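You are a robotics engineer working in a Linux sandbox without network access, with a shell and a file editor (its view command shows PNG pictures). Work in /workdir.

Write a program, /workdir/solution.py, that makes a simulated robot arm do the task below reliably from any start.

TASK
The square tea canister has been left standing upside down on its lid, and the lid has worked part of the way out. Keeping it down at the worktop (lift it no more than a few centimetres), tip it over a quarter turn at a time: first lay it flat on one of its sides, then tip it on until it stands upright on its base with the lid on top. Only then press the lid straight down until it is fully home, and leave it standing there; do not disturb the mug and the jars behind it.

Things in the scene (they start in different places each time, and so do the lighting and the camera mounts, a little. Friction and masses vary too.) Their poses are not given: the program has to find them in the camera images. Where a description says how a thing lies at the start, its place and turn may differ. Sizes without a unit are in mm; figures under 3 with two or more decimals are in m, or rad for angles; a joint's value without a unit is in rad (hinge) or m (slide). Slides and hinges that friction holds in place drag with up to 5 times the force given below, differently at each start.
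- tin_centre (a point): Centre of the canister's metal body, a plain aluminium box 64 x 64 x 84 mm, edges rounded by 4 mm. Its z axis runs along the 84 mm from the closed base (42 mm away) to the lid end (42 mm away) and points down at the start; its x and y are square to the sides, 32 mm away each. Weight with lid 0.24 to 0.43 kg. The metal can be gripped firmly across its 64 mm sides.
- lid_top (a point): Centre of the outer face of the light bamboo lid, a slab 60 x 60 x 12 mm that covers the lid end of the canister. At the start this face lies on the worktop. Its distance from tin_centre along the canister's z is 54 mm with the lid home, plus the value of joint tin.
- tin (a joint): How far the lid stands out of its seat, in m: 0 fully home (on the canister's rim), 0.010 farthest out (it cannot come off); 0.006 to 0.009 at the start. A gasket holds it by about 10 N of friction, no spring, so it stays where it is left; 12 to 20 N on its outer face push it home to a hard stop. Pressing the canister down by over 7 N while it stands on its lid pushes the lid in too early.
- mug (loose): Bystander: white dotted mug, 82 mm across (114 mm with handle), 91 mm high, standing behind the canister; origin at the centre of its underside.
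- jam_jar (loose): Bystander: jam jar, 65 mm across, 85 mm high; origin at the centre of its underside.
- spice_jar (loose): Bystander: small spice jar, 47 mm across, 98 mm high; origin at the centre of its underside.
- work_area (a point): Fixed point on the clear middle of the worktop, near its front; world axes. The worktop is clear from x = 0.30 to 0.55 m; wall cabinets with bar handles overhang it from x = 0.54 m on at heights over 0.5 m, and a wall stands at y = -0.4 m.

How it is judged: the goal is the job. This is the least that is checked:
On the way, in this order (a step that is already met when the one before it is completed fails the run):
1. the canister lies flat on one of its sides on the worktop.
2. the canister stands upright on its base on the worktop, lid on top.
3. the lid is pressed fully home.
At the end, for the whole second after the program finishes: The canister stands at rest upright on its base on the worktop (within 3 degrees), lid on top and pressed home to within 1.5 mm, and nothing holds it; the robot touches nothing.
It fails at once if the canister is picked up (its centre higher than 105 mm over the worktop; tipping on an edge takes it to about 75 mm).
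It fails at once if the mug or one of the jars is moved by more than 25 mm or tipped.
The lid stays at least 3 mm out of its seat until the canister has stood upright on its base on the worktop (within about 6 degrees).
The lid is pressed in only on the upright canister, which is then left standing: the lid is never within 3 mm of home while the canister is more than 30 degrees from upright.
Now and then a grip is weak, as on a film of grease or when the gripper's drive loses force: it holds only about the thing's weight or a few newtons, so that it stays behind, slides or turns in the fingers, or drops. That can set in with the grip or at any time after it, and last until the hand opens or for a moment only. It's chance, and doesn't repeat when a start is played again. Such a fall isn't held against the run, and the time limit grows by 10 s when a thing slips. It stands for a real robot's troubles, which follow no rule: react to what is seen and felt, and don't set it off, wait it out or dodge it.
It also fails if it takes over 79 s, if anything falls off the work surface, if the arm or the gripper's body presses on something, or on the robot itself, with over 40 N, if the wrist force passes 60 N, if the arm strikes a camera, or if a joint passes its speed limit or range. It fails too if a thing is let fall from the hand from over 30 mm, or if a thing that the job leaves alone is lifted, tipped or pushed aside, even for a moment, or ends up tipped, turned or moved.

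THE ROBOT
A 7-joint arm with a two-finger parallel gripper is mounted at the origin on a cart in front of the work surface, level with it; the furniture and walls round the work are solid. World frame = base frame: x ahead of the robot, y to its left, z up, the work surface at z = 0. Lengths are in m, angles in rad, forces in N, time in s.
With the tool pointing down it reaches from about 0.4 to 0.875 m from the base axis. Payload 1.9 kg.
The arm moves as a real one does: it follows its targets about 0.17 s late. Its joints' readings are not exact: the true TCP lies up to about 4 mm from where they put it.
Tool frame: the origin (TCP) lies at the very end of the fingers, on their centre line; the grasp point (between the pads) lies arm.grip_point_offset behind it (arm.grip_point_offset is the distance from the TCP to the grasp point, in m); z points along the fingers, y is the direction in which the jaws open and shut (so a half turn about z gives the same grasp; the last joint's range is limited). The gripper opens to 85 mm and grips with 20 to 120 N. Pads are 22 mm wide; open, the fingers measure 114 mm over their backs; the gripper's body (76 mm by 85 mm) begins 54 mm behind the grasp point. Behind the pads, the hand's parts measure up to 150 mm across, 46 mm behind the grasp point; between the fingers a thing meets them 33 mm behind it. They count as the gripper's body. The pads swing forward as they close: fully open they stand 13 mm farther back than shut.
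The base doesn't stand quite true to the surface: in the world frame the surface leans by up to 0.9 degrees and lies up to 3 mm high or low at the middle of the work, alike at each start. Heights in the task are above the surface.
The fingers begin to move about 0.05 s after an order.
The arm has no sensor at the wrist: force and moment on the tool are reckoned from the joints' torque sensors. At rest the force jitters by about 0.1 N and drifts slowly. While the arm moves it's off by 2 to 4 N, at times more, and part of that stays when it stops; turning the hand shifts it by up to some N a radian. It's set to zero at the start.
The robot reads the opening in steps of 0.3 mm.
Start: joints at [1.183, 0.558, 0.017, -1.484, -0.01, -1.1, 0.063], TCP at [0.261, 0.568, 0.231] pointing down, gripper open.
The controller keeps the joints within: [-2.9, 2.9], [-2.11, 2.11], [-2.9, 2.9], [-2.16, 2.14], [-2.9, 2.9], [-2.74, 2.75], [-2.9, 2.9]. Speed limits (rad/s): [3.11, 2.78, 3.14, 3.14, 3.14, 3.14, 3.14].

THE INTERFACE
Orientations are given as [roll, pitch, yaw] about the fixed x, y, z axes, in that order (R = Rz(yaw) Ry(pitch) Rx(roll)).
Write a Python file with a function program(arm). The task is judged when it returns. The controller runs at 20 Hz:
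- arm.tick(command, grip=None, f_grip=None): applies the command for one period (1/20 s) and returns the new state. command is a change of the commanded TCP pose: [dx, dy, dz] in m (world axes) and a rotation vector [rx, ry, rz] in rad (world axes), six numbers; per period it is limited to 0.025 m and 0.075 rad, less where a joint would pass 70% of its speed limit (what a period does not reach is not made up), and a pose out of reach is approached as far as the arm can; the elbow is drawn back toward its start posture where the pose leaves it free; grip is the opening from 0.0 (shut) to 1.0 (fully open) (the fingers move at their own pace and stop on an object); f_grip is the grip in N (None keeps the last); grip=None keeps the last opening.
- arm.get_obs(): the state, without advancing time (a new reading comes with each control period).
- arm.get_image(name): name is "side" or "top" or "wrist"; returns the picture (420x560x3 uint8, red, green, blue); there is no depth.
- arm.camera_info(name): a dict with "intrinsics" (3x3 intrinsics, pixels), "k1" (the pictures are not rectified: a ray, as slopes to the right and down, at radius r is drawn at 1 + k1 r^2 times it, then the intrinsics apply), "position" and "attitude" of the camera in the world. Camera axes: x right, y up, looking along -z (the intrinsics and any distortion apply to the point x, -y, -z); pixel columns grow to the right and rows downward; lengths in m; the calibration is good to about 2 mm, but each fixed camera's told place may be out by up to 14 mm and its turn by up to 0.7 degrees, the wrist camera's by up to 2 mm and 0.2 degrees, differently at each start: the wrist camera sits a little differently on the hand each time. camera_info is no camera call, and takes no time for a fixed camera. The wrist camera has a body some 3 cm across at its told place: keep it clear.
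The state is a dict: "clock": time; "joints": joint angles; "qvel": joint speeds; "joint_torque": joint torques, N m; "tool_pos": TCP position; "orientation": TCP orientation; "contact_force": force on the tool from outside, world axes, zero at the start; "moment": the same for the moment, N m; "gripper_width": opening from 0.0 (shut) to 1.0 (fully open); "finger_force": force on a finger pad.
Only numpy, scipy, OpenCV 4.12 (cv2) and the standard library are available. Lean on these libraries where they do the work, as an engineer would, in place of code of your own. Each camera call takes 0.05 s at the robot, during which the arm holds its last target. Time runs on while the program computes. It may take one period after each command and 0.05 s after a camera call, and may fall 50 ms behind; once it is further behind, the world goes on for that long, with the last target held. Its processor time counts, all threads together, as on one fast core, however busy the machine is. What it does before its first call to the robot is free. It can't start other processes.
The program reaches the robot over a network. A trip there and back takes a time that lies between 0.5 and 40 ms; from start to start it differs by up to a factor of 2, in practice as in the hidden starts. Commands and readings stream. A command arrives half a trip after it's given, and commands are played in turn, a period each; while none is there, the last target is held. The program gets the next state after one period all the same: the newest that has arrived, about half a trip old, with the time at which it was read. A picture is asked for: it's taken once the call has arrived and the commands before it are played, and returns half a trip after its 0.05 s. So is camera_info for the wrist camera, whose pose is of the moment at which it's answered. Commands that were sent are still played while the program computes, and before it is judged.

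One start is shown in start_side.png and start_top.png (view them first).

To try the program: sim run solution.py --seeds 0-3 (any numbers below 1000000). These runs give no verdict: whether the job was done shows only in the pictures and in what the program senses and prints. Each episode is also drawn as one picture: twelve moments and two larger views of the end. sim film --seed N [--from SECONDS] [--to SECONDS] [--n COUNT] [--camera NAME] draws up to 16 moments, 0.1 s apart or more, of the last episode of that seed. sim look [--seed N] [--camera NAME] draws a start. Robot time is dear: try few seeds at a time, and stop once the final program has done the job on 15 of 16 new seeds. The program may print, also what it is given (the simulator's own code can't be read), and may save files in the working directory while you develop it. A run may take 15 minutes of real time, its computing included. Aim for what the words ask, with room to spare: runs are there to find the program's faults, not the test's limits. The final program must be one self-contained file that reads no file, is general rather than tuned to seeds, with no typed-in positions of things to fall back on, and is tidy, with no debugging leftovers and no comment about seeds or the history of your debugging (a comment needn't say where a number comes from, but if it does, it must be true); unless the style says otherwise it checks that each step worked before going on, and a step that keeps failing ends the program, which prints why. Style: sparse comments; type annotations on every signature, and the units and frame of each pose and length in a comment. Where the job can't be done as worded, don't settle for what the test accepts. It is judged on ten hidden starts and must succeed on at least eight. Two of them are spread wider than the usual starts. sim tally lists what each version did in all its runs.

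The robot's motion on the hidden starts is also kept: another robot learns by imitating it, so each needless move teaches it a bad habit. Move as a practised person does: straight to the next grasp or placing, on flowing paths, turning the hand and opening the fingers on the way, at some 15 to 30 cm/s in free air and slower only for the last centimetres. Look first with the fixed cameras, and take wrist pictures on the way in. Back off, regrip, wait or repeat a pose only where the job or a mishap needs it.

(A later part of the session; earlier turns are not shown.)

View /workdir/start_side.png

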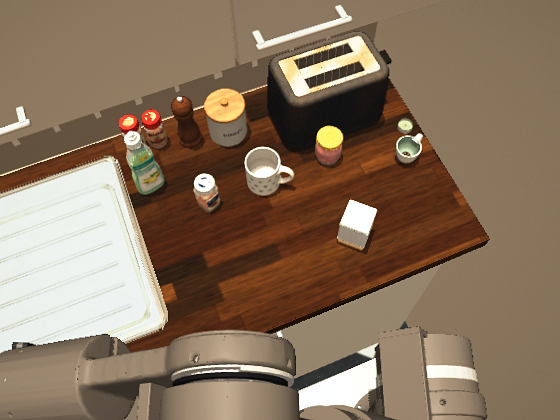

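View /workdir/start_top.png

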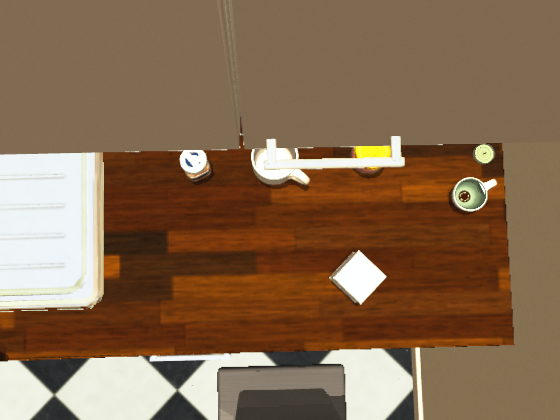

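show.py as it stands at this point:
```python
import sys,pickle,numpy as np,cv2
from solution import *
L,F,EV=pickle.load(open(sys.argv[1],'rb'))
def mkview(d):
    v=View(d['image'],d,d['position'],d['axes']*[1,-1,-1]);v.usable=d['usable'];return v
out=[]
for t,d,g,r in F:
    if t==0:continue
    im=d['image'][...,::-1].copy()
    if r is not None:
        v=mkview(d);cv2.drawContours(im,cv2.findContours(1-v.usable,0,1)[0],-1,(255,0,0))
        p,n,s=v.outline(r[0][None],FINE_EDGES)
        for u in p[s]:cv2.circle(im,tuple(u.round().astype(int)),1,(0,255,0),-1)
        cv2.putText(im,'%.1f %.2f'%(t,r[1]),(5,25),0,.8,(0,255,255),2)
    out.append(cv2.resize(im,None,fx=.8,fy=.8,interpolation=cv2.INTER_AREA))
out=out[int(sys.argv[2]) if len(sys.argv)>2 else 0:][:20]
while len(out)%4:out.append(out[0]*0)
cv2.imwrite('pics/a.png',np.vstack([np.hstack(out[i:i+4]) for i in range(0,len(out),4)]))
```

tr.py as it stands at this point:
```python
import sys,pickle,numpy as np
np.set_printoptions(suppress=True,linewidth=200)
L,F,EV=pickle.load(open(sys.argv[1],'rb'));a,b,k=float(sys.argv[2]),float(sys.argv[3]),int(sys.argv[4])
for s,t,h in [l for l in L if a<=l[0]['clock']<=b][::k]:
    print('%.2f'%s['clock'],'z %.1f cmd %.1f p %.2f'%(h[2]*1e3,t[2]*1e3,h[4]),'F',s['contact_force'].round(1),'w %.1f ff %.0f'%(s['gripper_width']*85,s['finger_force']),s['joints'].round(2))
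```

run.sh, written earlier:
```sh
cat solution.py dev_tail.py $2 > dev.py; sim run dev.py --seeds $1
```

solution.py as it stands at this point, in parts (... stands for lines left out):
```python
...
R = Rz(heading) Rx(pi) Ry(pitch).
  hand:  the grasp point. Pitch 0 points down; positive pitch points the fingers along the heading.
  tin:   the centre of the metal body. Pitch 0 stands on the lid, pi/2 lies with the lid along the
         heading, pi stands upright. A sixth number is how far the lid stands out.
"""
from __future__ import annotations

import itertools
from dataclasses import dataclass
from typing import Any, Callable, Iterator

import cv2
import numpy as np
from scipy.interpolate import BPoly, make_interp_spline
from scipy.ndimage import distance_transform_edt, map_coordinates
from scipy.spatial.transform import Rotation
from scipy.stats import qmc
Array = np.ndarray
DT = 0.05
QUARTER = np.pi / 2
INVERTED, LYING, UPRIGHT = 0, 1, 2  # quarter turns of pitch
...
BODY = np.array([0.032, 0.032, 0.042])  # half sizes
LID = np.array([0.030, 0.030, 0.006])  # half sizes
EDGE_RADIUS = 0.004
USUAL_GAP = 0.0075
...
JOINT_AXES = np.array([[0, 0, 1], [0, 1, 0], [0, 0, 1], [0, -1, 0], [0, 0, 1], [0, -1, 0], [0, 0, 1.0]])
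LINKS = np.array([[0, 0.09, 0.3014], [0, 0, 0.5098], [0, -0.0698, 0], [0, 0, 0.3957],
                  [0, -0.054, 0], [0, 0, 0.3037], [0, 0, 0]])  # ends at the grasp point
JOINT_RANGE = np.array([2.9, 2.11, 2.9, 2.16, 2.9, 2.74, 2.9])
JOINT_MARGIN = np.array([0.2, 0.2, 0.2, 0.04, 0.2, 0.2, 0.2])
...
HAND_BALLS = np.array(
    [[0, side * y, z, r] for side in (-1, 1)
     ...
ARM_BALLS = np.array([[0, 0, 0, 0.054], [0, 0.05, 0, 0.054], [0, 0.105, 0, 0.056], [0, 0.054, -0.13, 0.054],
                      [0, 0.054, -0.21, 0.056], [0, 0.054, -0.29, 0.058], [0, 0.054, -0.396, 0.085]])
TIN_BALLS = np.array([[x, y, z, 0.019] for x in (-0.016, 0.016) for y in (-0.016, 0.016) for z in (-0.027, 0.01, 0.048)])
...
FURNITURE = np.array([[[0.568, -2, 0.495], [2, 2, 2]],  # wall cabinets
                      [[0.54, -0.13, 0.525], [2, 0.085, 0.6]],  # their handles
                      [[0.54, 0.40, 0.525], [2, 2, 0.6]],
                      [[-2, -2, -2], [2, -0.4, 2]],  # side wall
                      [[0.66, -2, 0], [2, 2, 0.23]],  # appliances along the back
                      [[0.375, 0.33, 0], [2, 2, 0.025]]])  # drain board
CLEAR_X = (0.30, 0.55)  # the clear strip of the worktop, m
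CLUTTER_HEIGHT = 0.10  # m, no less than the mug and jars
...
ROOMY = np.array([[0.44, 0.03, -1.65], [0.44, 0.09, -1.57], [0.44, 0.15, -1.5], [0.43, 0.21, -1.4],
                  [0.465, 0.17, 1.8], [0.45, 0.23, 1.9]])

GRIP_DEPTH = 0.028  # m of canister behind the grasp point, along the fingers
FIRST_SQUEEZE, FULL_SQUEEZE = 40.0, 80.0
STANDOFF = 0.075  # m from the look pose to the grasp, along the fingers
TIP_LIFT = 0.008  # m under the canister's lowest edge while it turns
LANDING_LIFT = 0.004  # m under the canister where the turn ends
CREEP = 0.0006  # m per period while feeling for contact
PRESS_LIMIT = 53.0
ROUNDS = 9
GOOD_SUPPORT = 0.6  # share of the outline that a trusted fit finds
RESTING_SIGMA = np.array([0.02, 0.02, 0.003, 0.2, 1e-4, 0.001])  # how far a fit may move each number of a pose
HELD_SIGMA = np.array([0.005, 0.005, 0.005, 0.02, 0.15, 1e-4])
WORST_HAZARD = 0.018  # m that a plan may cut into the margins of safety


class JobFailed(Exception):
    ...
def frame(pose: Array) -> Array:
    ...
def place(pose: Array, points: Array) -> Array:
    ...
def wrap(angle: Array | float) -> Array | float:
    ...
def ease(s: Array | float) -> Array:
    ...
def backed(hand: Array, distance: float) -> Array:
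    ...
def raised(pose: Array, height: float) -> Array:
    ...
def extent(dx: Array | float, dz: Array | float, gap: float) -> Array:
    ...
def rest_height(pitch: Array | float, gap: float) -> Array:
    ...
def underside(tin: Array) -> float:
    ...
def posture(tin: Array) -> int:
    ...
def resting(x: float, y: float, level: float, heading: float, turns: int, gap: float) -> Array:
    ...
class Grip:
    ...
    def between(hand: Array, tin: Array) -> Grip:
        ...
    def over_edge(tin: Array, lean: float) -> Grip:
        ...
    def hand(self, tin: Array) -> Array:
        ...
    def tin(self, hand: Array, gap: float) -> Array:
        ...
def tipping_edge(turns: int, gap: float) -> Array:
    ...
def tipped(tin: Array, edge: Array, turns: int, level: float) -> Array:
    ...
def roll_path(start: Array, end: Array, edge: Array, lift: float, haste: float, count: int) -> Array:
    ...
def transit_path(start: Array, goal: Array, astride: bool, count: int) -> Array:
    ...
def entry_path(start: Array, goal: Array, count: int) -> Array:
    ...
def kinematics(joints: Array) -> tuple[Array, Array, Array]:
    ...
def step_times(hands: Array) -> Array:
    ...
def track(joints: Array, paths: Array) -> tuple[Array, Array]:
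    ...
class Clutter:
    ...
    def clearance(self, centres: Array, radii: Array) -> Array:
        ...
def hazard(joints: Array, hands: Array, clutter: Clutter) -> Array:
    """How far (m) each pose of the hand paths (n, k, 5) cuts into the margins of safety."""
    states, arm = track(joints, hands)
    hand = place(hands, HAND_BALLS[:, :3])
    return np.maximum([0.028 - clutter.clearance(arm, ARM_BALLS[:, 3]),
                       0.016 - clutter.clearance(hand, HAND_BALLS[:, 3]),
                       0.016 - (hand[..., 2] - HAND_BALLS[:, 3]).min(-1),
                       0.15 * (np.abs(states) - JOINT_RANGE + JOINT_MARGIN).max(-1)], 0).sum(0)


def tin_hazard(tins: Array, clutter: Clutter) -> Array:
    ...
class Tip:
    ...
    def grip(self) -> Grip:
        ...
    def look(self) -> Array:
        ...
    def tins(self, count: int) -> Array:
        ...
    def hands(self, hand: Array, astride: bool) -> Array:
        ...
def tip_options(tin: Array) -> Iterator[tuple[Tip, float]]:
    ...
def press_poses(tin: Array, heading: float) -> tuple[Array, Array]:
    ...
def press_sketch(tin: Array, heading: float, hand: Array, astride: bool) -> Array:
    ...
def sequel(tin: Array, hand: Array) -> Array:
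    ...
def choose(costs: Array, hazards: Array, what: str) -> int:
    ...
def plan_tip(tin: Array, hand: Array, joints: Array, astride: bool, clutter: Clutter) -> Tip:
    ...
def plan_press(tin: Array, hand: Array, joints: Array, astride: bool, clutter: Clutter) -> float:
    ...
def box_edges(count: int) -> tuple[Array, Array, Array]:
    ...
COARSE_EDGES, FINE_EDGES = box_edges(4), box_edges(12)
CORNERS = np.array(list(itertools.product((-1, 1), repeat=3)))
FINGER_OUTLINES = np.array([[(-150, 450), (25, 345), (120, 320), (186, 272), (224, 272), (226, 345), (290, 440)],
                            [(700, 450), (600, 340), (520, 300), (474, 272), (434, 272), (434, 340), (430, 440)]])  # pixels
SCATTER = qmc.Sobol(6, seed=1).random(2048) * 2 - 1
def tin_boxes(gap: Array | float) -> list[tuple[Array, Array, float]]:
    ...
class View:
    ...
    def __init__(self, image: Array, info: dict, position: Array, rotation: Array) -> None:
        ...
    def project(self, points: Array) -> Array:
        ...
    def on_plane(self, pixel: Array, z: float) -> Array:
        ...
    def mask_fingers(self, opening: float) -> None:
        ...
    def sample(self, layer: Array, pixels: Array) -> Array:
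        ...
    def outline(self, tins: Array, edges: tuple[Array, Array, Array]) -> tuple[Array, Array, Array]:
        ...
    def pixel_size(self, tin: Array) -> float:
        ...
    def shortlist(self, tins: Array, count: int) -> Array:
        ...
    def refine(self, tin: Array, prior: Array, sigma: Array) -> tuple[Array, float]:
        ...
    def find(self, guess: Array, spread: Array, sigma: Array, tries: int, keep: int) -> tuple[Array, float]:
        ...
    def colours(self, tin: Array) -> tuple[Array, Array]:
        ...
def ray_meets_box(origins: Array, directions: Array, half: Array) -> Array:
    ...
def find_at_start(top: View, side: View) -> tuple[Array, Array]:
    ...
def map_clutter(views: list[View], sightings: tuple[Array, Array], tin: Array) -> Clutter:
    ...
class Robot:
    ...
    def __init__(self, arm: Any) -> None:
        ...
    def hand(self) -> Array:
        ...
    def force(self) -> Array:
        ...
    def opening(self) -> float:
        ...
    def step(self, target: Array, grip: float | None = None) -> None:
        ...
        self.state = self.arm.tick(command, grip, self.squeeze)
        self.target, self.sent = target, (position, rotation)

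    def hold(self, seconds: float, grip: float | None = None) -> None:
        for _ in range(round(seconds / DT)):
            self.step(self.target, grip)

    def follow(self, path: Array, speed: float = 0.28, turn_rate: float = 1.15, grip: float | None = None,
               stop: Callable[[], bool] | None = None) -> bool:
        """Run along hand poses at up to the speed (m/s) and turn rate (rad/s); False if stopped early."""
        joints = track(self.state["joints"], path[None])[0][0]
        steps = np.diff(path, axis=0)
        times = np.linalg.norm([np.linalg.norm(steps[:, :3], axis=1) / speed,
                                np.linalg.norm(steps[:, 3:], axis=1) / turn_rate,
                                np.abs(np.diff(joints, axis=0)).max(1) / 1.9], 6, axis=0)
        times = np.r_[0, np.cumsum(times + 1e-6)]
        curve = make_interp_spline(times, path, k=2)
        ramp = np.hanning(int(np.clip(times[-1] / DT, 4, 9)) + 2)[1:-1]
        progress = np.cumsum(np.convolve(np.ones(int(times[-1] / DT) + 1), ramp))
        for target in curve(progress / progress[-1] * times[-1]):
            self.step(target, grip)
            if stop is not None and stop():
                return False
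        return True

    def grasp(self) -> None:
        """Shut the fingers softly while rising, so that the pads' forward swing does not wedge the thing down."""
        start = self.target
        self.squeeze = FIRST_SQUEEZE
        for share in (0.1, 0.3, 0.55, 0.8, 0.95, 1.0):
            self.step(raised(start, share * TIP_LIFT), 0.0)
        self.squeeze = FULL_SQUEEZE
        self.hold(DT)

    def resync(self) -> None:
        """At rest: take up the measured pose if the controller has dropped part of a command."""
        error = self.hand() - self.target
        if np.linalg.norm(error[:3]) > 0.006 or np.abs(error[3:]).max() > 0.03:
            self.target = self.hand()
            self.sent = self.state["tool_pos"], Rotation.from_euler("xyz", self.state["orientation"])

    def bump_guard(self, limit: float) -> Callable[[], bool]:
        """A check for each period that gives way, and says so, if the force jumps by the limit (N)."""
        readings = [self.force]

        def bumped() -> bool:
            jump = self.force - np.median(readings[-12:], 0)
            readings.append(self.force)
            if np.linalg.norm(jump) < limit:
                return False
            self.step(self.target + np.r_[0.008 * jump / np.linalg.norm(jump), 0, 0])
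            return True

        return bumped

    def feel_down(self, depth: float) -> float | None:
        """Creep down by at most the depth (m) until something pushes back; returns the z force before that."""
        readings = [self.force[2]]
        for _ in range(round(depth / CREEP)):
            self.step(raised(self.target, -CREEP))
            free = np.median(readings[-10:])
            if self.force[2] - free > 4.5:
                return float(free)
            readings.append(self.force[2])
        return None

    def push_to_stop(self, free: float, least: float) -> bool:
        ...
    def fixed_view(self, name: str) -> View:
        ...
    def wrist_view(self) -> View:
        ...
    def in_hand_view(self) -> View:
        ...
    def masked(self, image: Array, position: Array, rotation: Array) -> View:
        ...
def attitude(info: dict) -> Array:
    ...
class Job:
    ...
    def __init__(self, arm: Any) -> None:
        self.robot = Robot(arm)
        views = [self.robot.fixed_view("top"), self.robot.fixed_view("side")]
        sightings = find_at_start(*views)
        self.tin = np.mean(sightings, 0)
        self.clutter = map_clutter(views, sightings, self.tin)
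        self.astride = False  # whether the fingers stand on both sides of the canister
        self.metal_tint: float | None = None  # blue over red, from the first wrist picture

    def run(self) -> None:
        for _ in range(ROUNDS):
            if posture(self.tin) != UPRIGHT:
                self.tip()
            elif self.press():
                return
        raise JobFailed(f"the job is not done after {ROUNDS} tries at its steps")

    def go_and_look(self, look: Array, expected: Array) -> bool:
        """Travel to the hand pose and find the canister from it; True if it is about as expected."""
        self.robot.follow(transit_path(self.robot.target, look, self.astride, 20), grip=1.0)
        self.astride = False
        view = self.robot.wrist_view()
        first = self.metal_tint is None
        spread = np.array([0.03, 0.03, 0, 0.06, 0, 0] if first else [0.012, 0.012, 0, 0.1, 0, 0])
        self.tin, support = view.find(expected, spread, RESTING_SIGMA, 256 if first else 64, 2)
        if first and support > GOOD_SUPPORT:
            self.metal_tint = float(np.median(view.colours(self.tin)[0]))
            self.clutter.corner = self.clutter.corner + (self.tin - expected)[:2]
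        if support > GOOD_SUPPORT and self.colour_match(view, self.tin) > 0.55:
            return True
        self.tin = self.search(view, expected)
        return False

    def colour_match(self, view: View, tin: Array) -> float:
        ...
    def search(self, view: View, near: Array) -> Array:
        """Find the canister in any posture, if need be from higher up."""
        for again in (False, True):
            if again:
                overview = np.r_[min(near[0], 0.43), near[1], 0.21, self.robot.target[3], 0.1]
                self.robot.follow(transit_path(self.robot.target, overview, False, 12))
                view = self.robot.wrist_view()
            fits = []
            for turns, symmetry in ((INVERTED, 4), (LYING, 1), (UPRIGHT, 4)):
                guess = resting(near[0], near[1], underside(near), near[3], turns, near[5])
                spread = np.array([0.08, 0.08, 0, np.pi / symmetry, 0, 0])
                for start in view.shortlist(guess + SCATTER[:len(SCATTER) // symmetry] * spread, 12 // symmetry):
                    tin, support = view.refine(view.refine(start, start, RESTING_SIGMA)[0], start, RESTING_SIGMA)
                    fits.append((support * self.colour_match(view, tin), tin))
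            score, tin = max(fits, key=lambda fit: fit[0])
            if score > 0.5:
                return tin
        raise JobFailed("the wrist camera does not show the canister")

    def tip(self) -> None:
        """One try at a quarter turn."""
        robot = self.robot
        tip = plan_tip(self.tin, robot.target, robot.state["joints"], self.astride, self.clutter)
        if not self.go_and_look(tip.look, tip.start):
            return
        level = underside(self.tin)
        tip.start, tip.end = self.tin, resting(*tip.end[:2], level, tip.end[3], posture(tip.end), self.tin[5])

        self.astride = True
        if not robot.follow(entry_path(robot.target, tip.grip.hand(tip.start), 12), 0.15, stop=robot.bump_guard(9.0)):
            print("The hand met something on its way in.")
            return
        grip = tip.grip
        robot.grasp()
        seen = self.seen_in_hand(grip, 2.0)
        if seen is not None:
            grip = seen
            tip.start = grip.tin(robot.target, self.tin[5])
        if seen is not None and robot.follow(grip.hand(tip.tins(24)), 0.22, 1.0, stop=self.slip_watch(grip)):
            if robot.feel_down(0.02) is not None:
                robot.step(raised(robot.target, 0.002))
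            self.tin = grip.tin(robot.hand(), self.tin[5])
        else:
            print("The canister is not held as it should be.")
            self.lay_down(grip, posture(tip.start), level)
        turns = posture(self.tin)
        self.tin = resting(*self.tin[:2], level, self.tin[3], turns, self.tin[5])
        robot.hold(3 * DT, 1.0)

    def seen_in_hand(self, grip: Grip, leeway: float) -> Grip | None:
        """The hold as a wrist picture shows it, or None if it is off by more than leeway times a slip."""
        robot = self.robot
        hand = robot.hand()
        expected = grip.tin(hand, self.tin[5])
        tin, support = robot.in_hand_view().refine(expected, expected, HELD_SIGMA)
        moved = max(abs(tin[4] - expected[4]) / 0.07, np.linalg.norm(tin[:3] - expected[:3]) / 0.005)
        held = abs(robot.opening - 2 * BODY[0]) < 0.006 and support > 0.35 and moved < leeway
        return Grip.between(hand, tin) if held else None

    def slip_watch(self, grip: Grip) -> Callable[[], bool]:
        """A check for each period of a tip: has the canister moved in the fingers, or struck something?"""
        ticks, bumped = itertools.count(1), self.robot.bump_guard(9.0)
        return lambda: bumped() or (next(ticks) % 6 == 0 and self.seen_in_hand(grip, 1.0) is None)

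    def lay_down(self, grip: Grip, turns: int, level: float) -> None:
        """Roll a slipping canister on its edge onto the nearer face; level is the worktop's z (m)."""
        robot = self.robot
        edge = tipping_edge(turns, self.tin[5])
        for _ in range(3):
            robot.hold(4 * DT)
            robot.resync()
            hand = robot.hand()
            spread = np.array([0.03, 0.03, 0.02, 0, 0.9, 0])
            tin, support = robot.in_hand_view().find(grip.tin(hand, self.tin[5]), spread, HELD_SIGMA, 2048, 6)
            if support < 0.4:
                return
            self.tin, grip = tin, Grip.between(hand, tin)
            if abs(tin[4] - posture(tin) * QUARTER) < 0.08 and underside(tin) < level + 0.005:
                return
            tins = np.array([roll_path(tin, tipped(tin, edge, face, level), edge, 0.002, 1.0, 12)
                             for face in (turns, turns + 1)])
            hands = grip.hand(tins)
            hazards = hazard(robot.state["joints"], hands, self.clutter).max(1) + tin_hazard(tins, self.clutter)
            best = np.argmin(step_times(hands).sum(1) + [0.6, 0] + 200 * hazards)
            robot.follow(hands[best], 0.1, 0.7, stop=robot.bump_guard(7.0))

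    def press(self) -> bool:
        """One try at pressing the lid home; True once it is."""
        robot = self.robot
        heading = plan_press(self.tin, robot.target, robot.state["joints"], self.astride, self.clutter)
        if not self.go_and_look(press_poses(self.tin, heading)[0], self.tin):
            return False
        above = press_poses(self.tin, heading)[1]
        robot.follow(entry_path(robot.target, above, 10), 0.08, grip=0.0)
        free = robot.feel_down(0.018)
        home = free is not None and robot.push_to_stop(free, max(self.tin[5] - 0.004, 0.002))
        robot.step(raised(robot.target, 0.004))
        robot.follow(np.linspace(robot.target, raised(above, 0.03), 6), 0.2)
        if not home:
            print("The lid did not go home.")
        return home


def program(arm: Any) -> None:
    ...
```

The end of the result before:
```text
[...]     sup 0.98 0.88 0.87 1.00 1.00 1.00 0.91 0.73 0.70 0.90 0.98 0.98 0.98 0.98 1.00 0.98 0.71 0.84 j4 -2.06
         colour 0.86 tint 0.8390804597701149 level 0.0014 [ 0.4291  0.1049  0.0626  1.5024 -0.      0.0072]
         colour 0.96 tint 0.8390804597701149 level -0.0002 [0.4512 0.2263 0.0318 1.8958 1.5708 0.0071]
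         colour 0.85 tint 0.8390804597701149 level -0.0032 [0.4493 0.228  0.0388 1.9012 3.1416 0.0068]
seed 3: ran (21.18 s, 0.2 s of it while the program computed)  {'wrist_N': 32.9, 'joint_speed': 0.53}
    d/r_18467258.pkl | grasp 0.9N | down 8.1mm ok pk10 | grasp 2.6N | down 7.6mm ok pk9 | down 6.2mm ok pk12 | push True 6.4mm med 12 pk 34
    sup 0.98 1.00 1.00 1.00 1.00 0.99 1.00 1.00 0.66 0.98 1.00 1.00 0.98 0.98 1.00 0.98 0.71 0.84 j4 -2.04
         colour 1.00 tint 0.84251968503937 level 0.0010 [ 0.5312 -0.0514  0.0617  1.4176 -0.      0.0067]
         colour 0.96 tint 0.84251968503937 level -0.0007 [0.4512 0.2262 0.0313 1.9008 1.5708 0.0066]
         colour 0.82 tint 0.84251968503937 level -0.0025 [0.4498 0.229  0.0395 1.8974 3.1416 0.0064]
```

```bash
cd /workdir; grep picture o.txt; python3 show.py d/r_18466996.pkl; python3 tr.py d/r_18466996.pkl 19.2 22 1 | cut -c1-60;  python3 tr.py d/r_18466983.pkl 3.3 4.3 1 | cut -c1-70; python3 tr.py d/r_18466996.pkl 7 9.3 1 | cut -c1-70
```

View /workdir/pics/a.png

```text
seed 0 drawn, picture: /workdir/pics/film_40_0.png
seed 1 drawn, picture: /workdir/pics/film_40_1.png
seed 2 drawn, picture: /workdir/pics/film_40_2.png
seed 3 drawn, picture: /workdir/pics/film_40_3.png
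19.24 z 116.9 cmd 114.3 p 0.00 F [-7.4  1.9 13.1] w 0.0 ff 6
19.29 z 116.7 cmd 114.0 p 0.00 F [-7.   1.6 12.7] w 0.0 ff 6
19.34 z 116.5 cmd 113.7 p 0.00 F [-7.   2.7 12.8] w 0.0 ff 6
19.39 z 116.1 cmd 113.4 p 0.00 F [-5.7  4.3 12.4] w 0.0 ff 6
19.44 z 115.8 cmd 113.1 p 0.00 F [-6.2  4.4 12.4] w 0.0 ff 6
19.49 z 115.5 cmd 112.8 p 0.00 F [-6.   3.7 12.9] w 0.0 ff 6
19.54 z 115.2 cmd 112.5 p 0.00 F [-5.4  2.  12.4] w 0.0 ff 6
19.59 z 114.9 cmd 112.2 p 0.00 F [-5.6  2.4 12.5] w 0.0 ff 6
19.64 z 114.6 cmd 111.9 p 0.00 F [-6.   3.  12.5] w 0.0 ff 6
19.69 z 114.3 cmd 111.6 p 0.00 F [-6.7  3.1 12.8] w 0.0 ff 6
19.74 z 114.0 cmd 111.3 p 0.00 F [-6.9  3.3 12.4] w 0.0 ff 6
19.79 z 113.7 cmd 111.0 p 0.00 F [-6.2  1.6 12.5] w 0.0 ff 6
19.84 z 113.3 cmd 110.7 p 0.00 F [-4.9 -0.8 12.4] w 0.0 ff 6
19.89 z 113.0 cmd 110.4 p 0.00 F [-5.6  1.  12.1] w 0.0 ff 6
19.94 z 112.8 cmd 110.1 p 0.00 F [-6.7  3.4 12.5] w 0.0 ff 6
19.99 z 112.5 cmd 109.8 p 0.00 F [-7.3  4.  12.3] w 0.0 ff 6
20.04 z 112.2 cmd 109.5 p 0.00 F [-7.5  4.3 12.3] w 0.0 ff 6
20.09 z 111.9 cmd 109.2 p 0.00 F [-6.9  3.  12. ] w 0.0 ff 6
20.14 z 111.6 cmd 108.9 p 0.00 F [-5.9  1.  15.2] w 0.0 ff 7
20.19 z 111.4 cmd 108.6 p 0.00 F [-6.9  0.8 25.6] w 0.0 ff 1
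20.24 z 111.4 cmd 112.6 p 0.00 F [-8.   0.4 28.9] w 0.0 ff 1
20.29 z 111.4 cmd 113.8 p 0.00 F [-8.1  0.4 29. ] w 0.0 ff 1
20.34 z 111.4 cmd 117.9 p 0.00 F [-8.1  0.4 29.1] w 0.0 ff 1
20.39 z 111.4 cmd 125.0 p 0.00 F [-7.2  0.6 26.6] w 0.0 ff 1
20.44 z 111.8 cmd 133.3 p 0.00 F [-2.6  2.8 -0.9] w 0.0 ff 0
20.49 z 113.7 cmd 141.5 p 0.00 F [-2.9  2.8 -1.5] w 0.0 ff 0
20.54 z 117.5 cmd 148.7 p 0.01 F [-2.2  2.9 -0.5] w 0.0 ff 0
20.59 z 123.8 cmd 152.8 p 0.01 F [-3.4  2.6 -0.7] w 0.0 ff 0
20.64 z 131.6 cmd 153.9 p 0.00 F [-4.   2.7 -0. ] w 0.0 ff 0
3.33 z 95.4 cmd 84.1 p -0.70 F [ 1.1 -0.1  0.7] w 85.1 ff 0 [ 0.82  0.
3.38 z 91.6 cmd 83.6 p -0.70 F [1.8 0.3 0.3] w 85.1 ff 0 [ 0.82  0.82 
3.43 z 88.7 cmd 83.5 p -0.70 F [ 1.  -0.   0.1] w 85.1 ff 0 [ 0.82  0.
3.48 z 86.7 cmd 84.3 p -0.70 F [ 0.6 -0.3  0.9] w 85.1 ff 0 [ 0.82  0.
3.53 z 85.7 cmd 85.9 p -0.70 F [ 0.8 -0.9  1. ] w 80.6 ff 0 [ 0.82  0.
3.58 z 85.4 cmd 87.9 p -0.70 F [ 0.8 -0.4  1.6] w 74.1 ff 0 [ 0.82  0.
3.63 z 85.6 cmd 89.9 p -0.70 F [-4.   2.8  5.7] w 67.0 ff 3 [ 0.82  0.
3.68 z 85.8 cmd 91.1 p -0.70 F [-0.7 -1.1 -1.7] w 63.1 ff 51 [ 0.82  0
3.73 z 86.1 cmd 91.5 p -0.70 F [ 0.6 -0.  -2.7] w 63.1 ff 51 [ 0.82  0
3.78 z 86.9 cmd 91.5 p -0.70 F [ 0.4  0.4 -2.3] w 62.8 ff 95 [ 0.82  0
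3.89 z 90.0 cmd 91.6 p -0.70 F [ 0.3  0.1 -2.8] w 62.8 ff 95 [ 0.82  0
3.94 z 91.1 cmd 91.7 p -0.70 F [ 0.2  0.4 -2.7] w 62.8 ff 95 [ 0.82  0
3.99 z 91.8 cmd 92.1 p -0.70 F [ 0.4 -0.1 -3.1] w 62.8 ff 95 [ 0.82  0
4.04 z 92.2 cmd 92.8 p -0.70 F [ 1.7 -1.  -3.1] w 62.8 ff 95 [ 0.82  0
4.09 z 92.7 cmd 94.0 p -0.70 F [ 1.3 -1.  -3.1] w 62.8 ff 95 [ 0.82  0
4.14 z 93.7 cmd 95.7 p -0.69 F [ 0.6 -2.1 -2.7] w 62.8 ff 95 [ 0.82  0
4.26 z 96.3 cmd 97.8 p -0.65 F [ 1.4 -1.8 -3.5] w 62.8 ff 95 [ 0.83  0
7.01 z 99.2 cmd 91.7 p 0.43 F [-1.3  4.8 -3.8] w 62.8 ff 98 [ 0.78  0.
7.06 z 97.7 cmd 90.4 p 0.46 F [-1.   4.  -5.5] w 62.8 ff 98 [ 0.79  1.
7.11 z 97.4 cmd 88.9 p 0.48 F [-2.9  4.2 -4.7] w 62.8 ff 98 [ 0.8   1.
7.16 z 97.5 cmd 87.3 p 0.51 F [-2.8  4.1 -5. ] w 62.8 ff 98 [ 0.81  1.
7.21 z 97.1 cmd 85.6 p 0.55 F [-2.7  3.2 -3.7] w 62.8 ff 98 [ 0.83  1.
7.26 z 95.9 cmd 83.7 p 0.58 F [-2.   4.2 -4.6] w 62.8 ff 98 [ 0.84  1.
7.38 z 91.1 cmd 81.7 p 0.67 F [-1.5  4.3 -3.7] w 62.8 ff 98 [ 0.88  1.
7.42 z 88.9 cmd 79.7 p 0.70 F [-3.4  5.1 -5.6] w 62.8 ff 98 [ 0.9   1.
7.47 z 88.2 cmd 77.4 p 0.72 F [-3.   4.4 -5.5] w 62.8 ff 98 [ 0.91  1.
7.53 z 87.8 cmd 75.1 p 0.75 F [-2.9  3.8 -3.7] w 62.8 ff 98 [ 0.92  1.
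7.58 z 86.8 cmd 72.7 p 0.79 F [-1.9  4.1 -3.6] w 62.8 ff 98 [ 0.94  1.
7.62 z 84.9 cmd 70.0 p 0.82 F [-0.8  3.9 -5.5] w 62.8 ff 98 [ 0.96  1.
7.73 z 78.9 cmd 67.1 p 0.90 F [-1.8  5.5 -4.6] w 62.8 ff 98 [ 1.    1.
7.78 z 76.0 cmd 63.9 p 0.93 F [-2.4  4.7 -5.1] w 62.8 ff 98 [ 1.01  1.
7.83 z 74.5 cmd 60.5 p 0.96 F [-2.8  4.5 -5.5] w 62.8 ff 98 [ 1.03  1.
7.88 z 73.2 cmd 57.1 p 0.99 F [-1.6  3.1 -5.2] w 62.8 ff 98 [ 1.04  1.
7.93 z 71.2 cmd 53.7 p 1.02 F [-1.9  3.  -4.5] w 62.8 ff 98 [ 1.06  1.
7.98 z 68.2 cmd 50.7 p 1.06 F [-1.2  3.8 -3.6] w 62.8 ff 98 [ 1.08  1.
8.10 z 58.9 cmd 48.3 p 1.14 F [-3.1  4.8 -5.5] w 62.8 ff 98 [ 1.13  1.
8.15 z 55.5 cmd 46.6 p 1.16 F [-2.2  6.8 -5.7] w 62.8 ff 98 [ 1.14  1.
8.20 z 53.7 cmd 45.5 p 1.19 F [-2.3  5.6 -5.8] w 62.8 ff 98 [ 1.15  1.
8.25 z 52.3 cmd 45.0 p 1.21 F [-3.7  5.9 -5.7] w 62.8 ff 98 [ 1.16  1.
8.30 z 50.6 cmd 44.8 p 1.24 F [-2.9  3.8 -5.3] w 62.8 ff 98 [ 1.18  1.
8.35 z 48.6 cmd 44.7 p 1.25 F [-3.7  3.9 -6.2] w 62.8 ff 98 [ 1.18  1.
8.47 z 45.8 cmd 44.1 p 1.28 F [-3.8  5.1 -6.3] w 62.8 ff 98 [ 1.19  1.
8.52 z 45.7 cmd 43.5 p 1.28 F [-3.2  5.1 -5.5] w 62.8 ff 98 [ 1.19  1.
8.57 z 45.6 cmd 42.9 p 1.28 F [-3.1  4.8 -5.4] w 62.8 ff 98 [ 1.19  1.
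8.62 z 45.2 cmd 42.3 p 1.29 F [-3.3  5.1 -5.6] w 62.8 ff 98 [ 1.19  1.
8.67 z 44.2 cmd 41.7 p 1.29 F [-3.7  4.9 -5.3] w 62.8 ff 98 [ 1.19  1.
8.72 z 43.0 cmd 41.1 p 1.29 F [-3.9  4.9 -5.7] w 62.8 ff 98 [ 1.19  1.
8.77 z 42.1 cmd 40.5 p 1.29 F [-3.2  5.4 -5.8] w 62.8 ff 98 [ 1.19  1.
8.82 z 41.6 cmd 39.9 p 1.29 F [-3.7  5.3 -5.3] w 62.8 ff 98 [ 1.18  1.
8.87 z 41.3 cmd 39.3 p 1.29 F [-4.1  5.4 -4.7] w 62.8 ff 98 [ 1.18  1.
8.92 z 41.1 cmd 38.7 p 1.29 F [-4.4  5.4 -4.9] w 62.8 ff 98 [ 1.18  1.
8.97 z 40.8 cmd 38.1 p 1.29 F [-4.4  5.5 -5.5] w 62.8 ff 98 [ 1.17  1.
9.02 z 40.4 cmd 37.5 p 1.29 F [-4.1  5.1 -5.6] w 62.8 ff 98 [ 1.17  1.
9.07 z 40.0 cmd 36.9 p 1.29 F [-3.9  5.9 -2.2] w 62.8 ff 98 [ 1.17  1.
9.12 z 40.0 cmd 36.3 p 1.29 F [-4.6  6.1  0.2] w 62.8 ff 98 [ 1.17  1.
9.17 z 40.0 cmd 38.3 p 1.29 F [-4.9  6.6  3.8] w 62.8 ff 98 [ 1.16  1.
9.22 z 40.0 cmd 38.3 p 1.29 F [-4.9  7.5  6.3] w 62.8 ff 98 [ 1.16  1.
9.27 z 39.6 cmd 38.3 p 1.29 F [-4.3  5.1 -1.6] w 67.3 ff 0 [ 1.16  1.3
```

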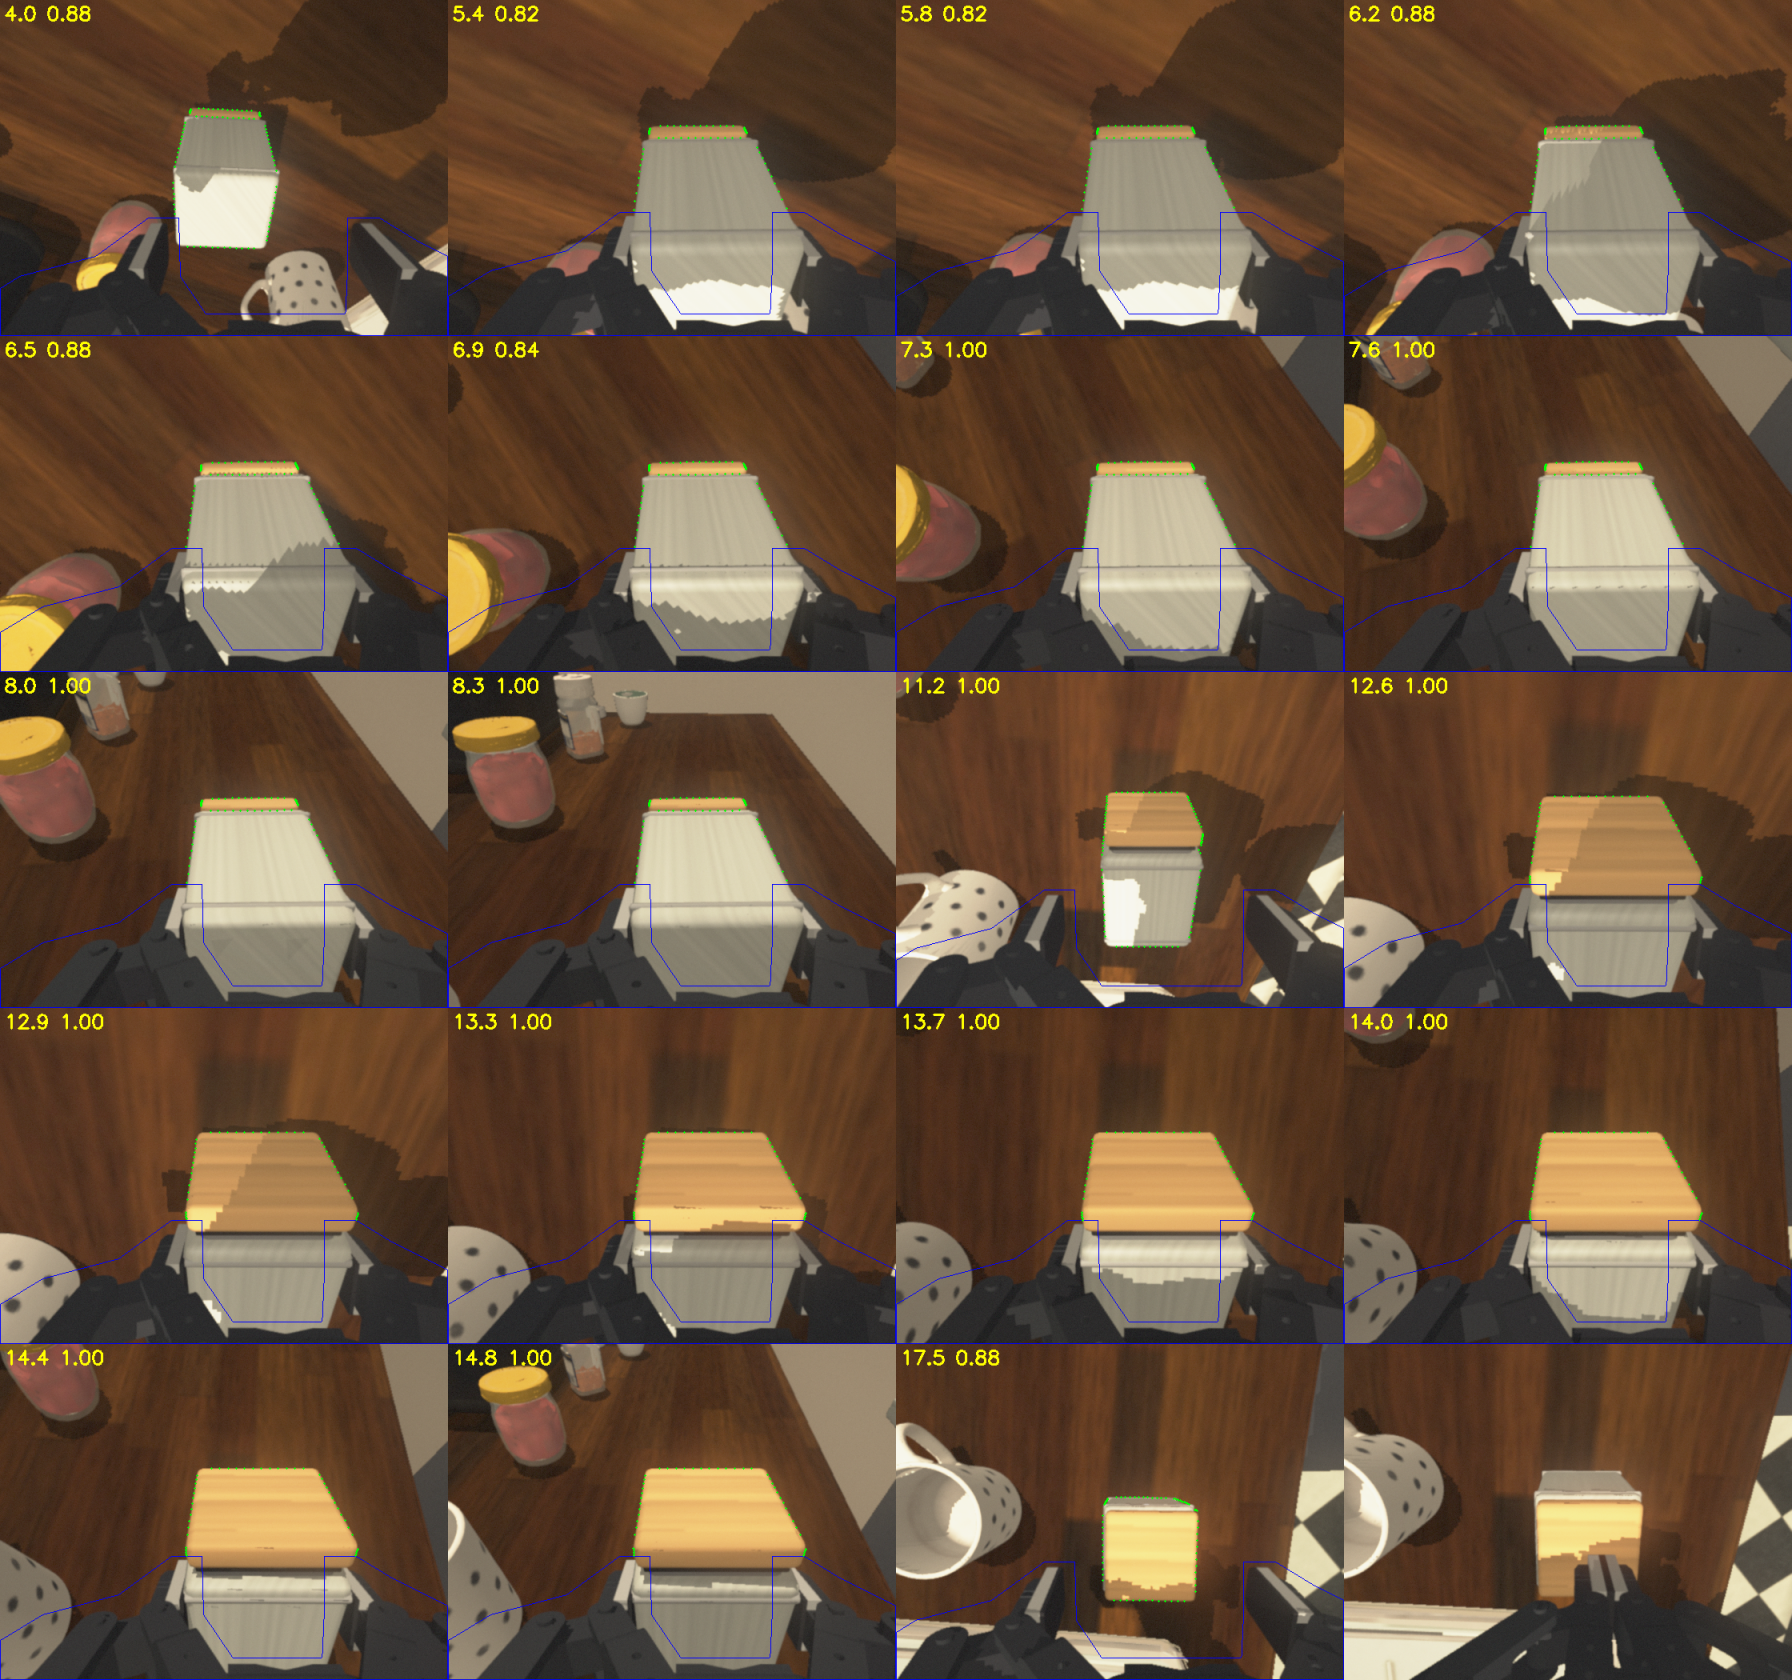

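```bash
cd /workdir; python3 - <<'E'
s=open('solution.py').read()
s=s.replace('''                       0.016 - clutter.clearance(hand''','''                       0.028 - (arm[..., 2] - ARM_BALLS[:, 3]).min(-1),
                       0.016 - clutter.clearance(hand''')
s=s.replace("LANDING_LIFT = 0.004","LANDING_LIFT = 0.002")
a=s.index('    def follow(');b=s.index('    def grasp(')
s=s[:a]+'''    def follow(self, path: Array, speed: float = 0.28, turn_rate: float = 1.35, grip: float | None = None,
               bump: float = 15.0, glance: Callable[[], bool] | None = None) -> bool:
        """Run along hand poses at up to the speed (m/s) and turn rate (rad/s); False if it had to stop.

        It gives way to a jump in force of bump (N), and stops when a glance finds something amiss.
        """
        rhythm = GLANCE_RHYTHM if glance else np.ones(1)
        joints = track(self.state["joints"], path[None])[0][0]
        steps = np.diff(path, axis=0)
        times = np.linalg.norm([np.linalg.norm(steps[:, :3], axis=1) / speed,
                                np.linalg.norm(steps[:, 3:], axis=1) / turn_rate,
                                np.abs(np.diff(joints, axis=0)).max(1) / JOINT_SPEED * rhythm.max()], 6, axis=0)
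        times = np.r_[0, np.cumsum(times + 1e-6)]
        ramp = np.hanning(int(np.clip(times[-1] / DT, 4, 7)) + 2)[1:-1]
        pace = np.convolve(np.ones(int(times[-1] / DT) + 1), ramp)
        progress = np.cumsum(pace * np.resize(rhythm, len(pace)))
        forces = [self.force]
        for tick, target in enumerate(make_interp_spline(times, path, k=2)(progress / progress[-1] * times[-1]), 1):
            self.step(target, grip)
            jump = self.force - np.median(forces[-12:], 0)
            forces.append(self.force)
            if np.linalg.norm(jump) > bump:
                self.step(self.target + np.r_[0.008 * jump / np.linalg.norm(jump), 0, 0])
                return False
            if glance and tick % len(rhythm) == 0 and not glance():
                return False
        return True

'''+s[b:]
a=s.index('    def bump_guard(');b=s.index('    def feel_down(')
s=s[:a]+s[b:]
a=s.index('    def slip_watch(');b=s.index('    def lay_down(')
s=s[:a]+s[b:]
s=s.replace("0.15, stop=robot.bump_guard(9.0))","0.15, bump=9.0)").replace("0.7, stop=robot.bump_guard(7.0))","0.7, bump=7.0)")
s=s.replace("ROUNDS = 9","JOINT_SPEED = 1.95  # rad/s\nGLANCE_RHYTHM = np.array([1.35, 0.95, 0.7, 0.7, 0.95, 1.35])  # longer steps make up for the pause of a picture\nROUNDS = 9")
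a=s.index('        grip = tip.grip\n');b=s.index('    def seen_in_hand(')
s=s[:a]+'''        robot.grasp()
        grip = self.seen_in_hand(tip.grip, 2.0)
        if grip is None or not self.turn(tip, grip):
            print("The canister slipped or struck something.")
            self.lay_down(grip or tip.grip, posture(tip.start), level)
        self.tin = resting(*self.tin[:2], level, self.tin[3], posture(self.tin), self.tin[5])
        robot.hold(2 * DT, 1.0)

    def turn(self, tip: Tip, grip: Grip) -> bool:
        """Turn the held canister over its edge and set it down; False if it did not stay fast in the fingers."""
        robot = self.robot

        def fast() -> bool:
            return self.seen_in_hand(grip, 1.0) is not None

        tins = replace(tip, start=grip.tin(robot.target, self.tin[5])).tins(24)
        if not robot.follow(grip.hand(tins), 0.22, 1.0, bump=9.0, glance=fast):
            return False
        if robot.feel_down(0.016) is None:
            return False
        robot.step(raised(robot.target, 0.002))
        self.tin = grip.tin(robot.hand(), self.tin[5])
        return True

'''+s[b:]
s=s.replace("import dataclass","import dataclass, replace")
s=s.replace('''        self.robot.follow(transit_path(self.robot.target, look, self.astride, 20), grip=1.0)
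''','''        self.travel(look)
''').replace("        self.astride = False\n        view = self.robot.wrist_view()","        view = self.robot.wrist_view()")
s=s.replace('''                self.robot.follow(transit_path(self.robot.target, overview, False, 12))
''','''                self.travel(overview)
''')
s=s.replace('''    def go_and_look(''','''    def travel(self, hand: Array) -> None:
        """Move through free air to the hand pose, with the fingers open."""
        if not self.robot.follow(transit_path(self.robot.target, hand, self.astride, 20), grip=1.0, bump=20.0):
            raise JobFailed("the arm met something in free air")
        self.astride = False

    def go_and_look(''')
s=s.replace("raised(above, 0.03), 6), 0.2)","raised(above, 0.03), 6), 0.2, bump=np.inf)")
open('solution.py','w').write(s)
E
cat > inj.py <<'E'

_INJ=dict(PARAMS)
_old_step=Robot.step;_old_grasp=Robot.grasp;_S=dict(n=0,k=None)
def _grasp(self):
    _S['n']+=1;_S['k']=0 if _S['n'] in _INJ else None;_old_grasp(self)
def _step(self,target,grip=None):
    if grip==1.0:_S['k']=None
    if _S['k'] is not None:
        _S['k']+=1;a,b=_INJ[_S['n']]
        if a<=_S['k']<b: grip=0.752
        elif _S['k']==b: grip=0.0
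        if _S['k']==a:print('LOOSE',self.state['clock'])
    _old_step(self,target,grip)
Robot.step=_step;Robot.grasp=_grasp
E
cat > inj.sh <<'E'
sed "s/PARAMS/$2/" inj.py > inj_.py; sh run.sh $1 inj_.py > o.txt
E
sh inj.sh 4 '{1:(18,999),3:(30,999)}'; cut -c1-150 o.txt;  f=$(grep -o 'd/r_.*pkl' o.txt); python3 show.py $f
```

View /workdir/pics/a.png

```text
seed 4: ran (7.35 s, 0.09 s of it while the program computed)
  peaks (forces smoothed over 0.04 s; joint_speed as a share of its limit): {'wrist_N': 4.02, 'joint_speed': 0.36}
  printed:
    d/r_18655017.pkl
    follow 0.00-3.17 True [ 0.473  0.078  0.148 -2.224 -0.5  ] w 85.1
      fit t=3.17 sup 1.00 d [11.1 -3.5 -3.9 -0.6 -0.   0.3] cpu 0.051
      colour 0.96 tint 0.8267716535433071 level -0.0042 [ 0.5124  0.1114  0.0576 -2.2347 -0.      0.0078]
    follow 3.17-4.12 True [ 0.506  0.103  0.078 -2.235 -0.5  ] w 85.1
    grasp 4.12-4.47 None [ 0.506  0.103  0.086 -2.235 -0.5  ] w 62.8
      fit t=4.47 sup 1.00 d [ 2.   2.3  0.   0.4 -0.6  0. ] cpu 0.012
      fit t=4.83 sup 1.00 d [-0.1  0.2 -0.1  0.5  0.   0. ] cpu 0.016
    LOOSE 5.0917
      fit t=5.19 sup 1.00 d [-0.3  0.1 -0.2  0.4  0.4  0. ] cpu 0.020
      fit t=5.56 sup 0.53 d [ -4.6  -8.2  -1.1   0.2 -19.1  -0. ] cpu 0.028
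    follow 4.47-5.56 False [ 0.503  0.128  0.096 -1.958  0.095] w 63.9
    The canister slipped or struck something.
      fit t=5.82 sup 0.96 d [ -3.6  -7.7 -18.8   0.4 -31.2  -0. ] cpu 0.220
    Stopped: there is no room to tip the canister.
seed 4 drawn, picture: /workdir/pics/film_41_4.png
1 run
```

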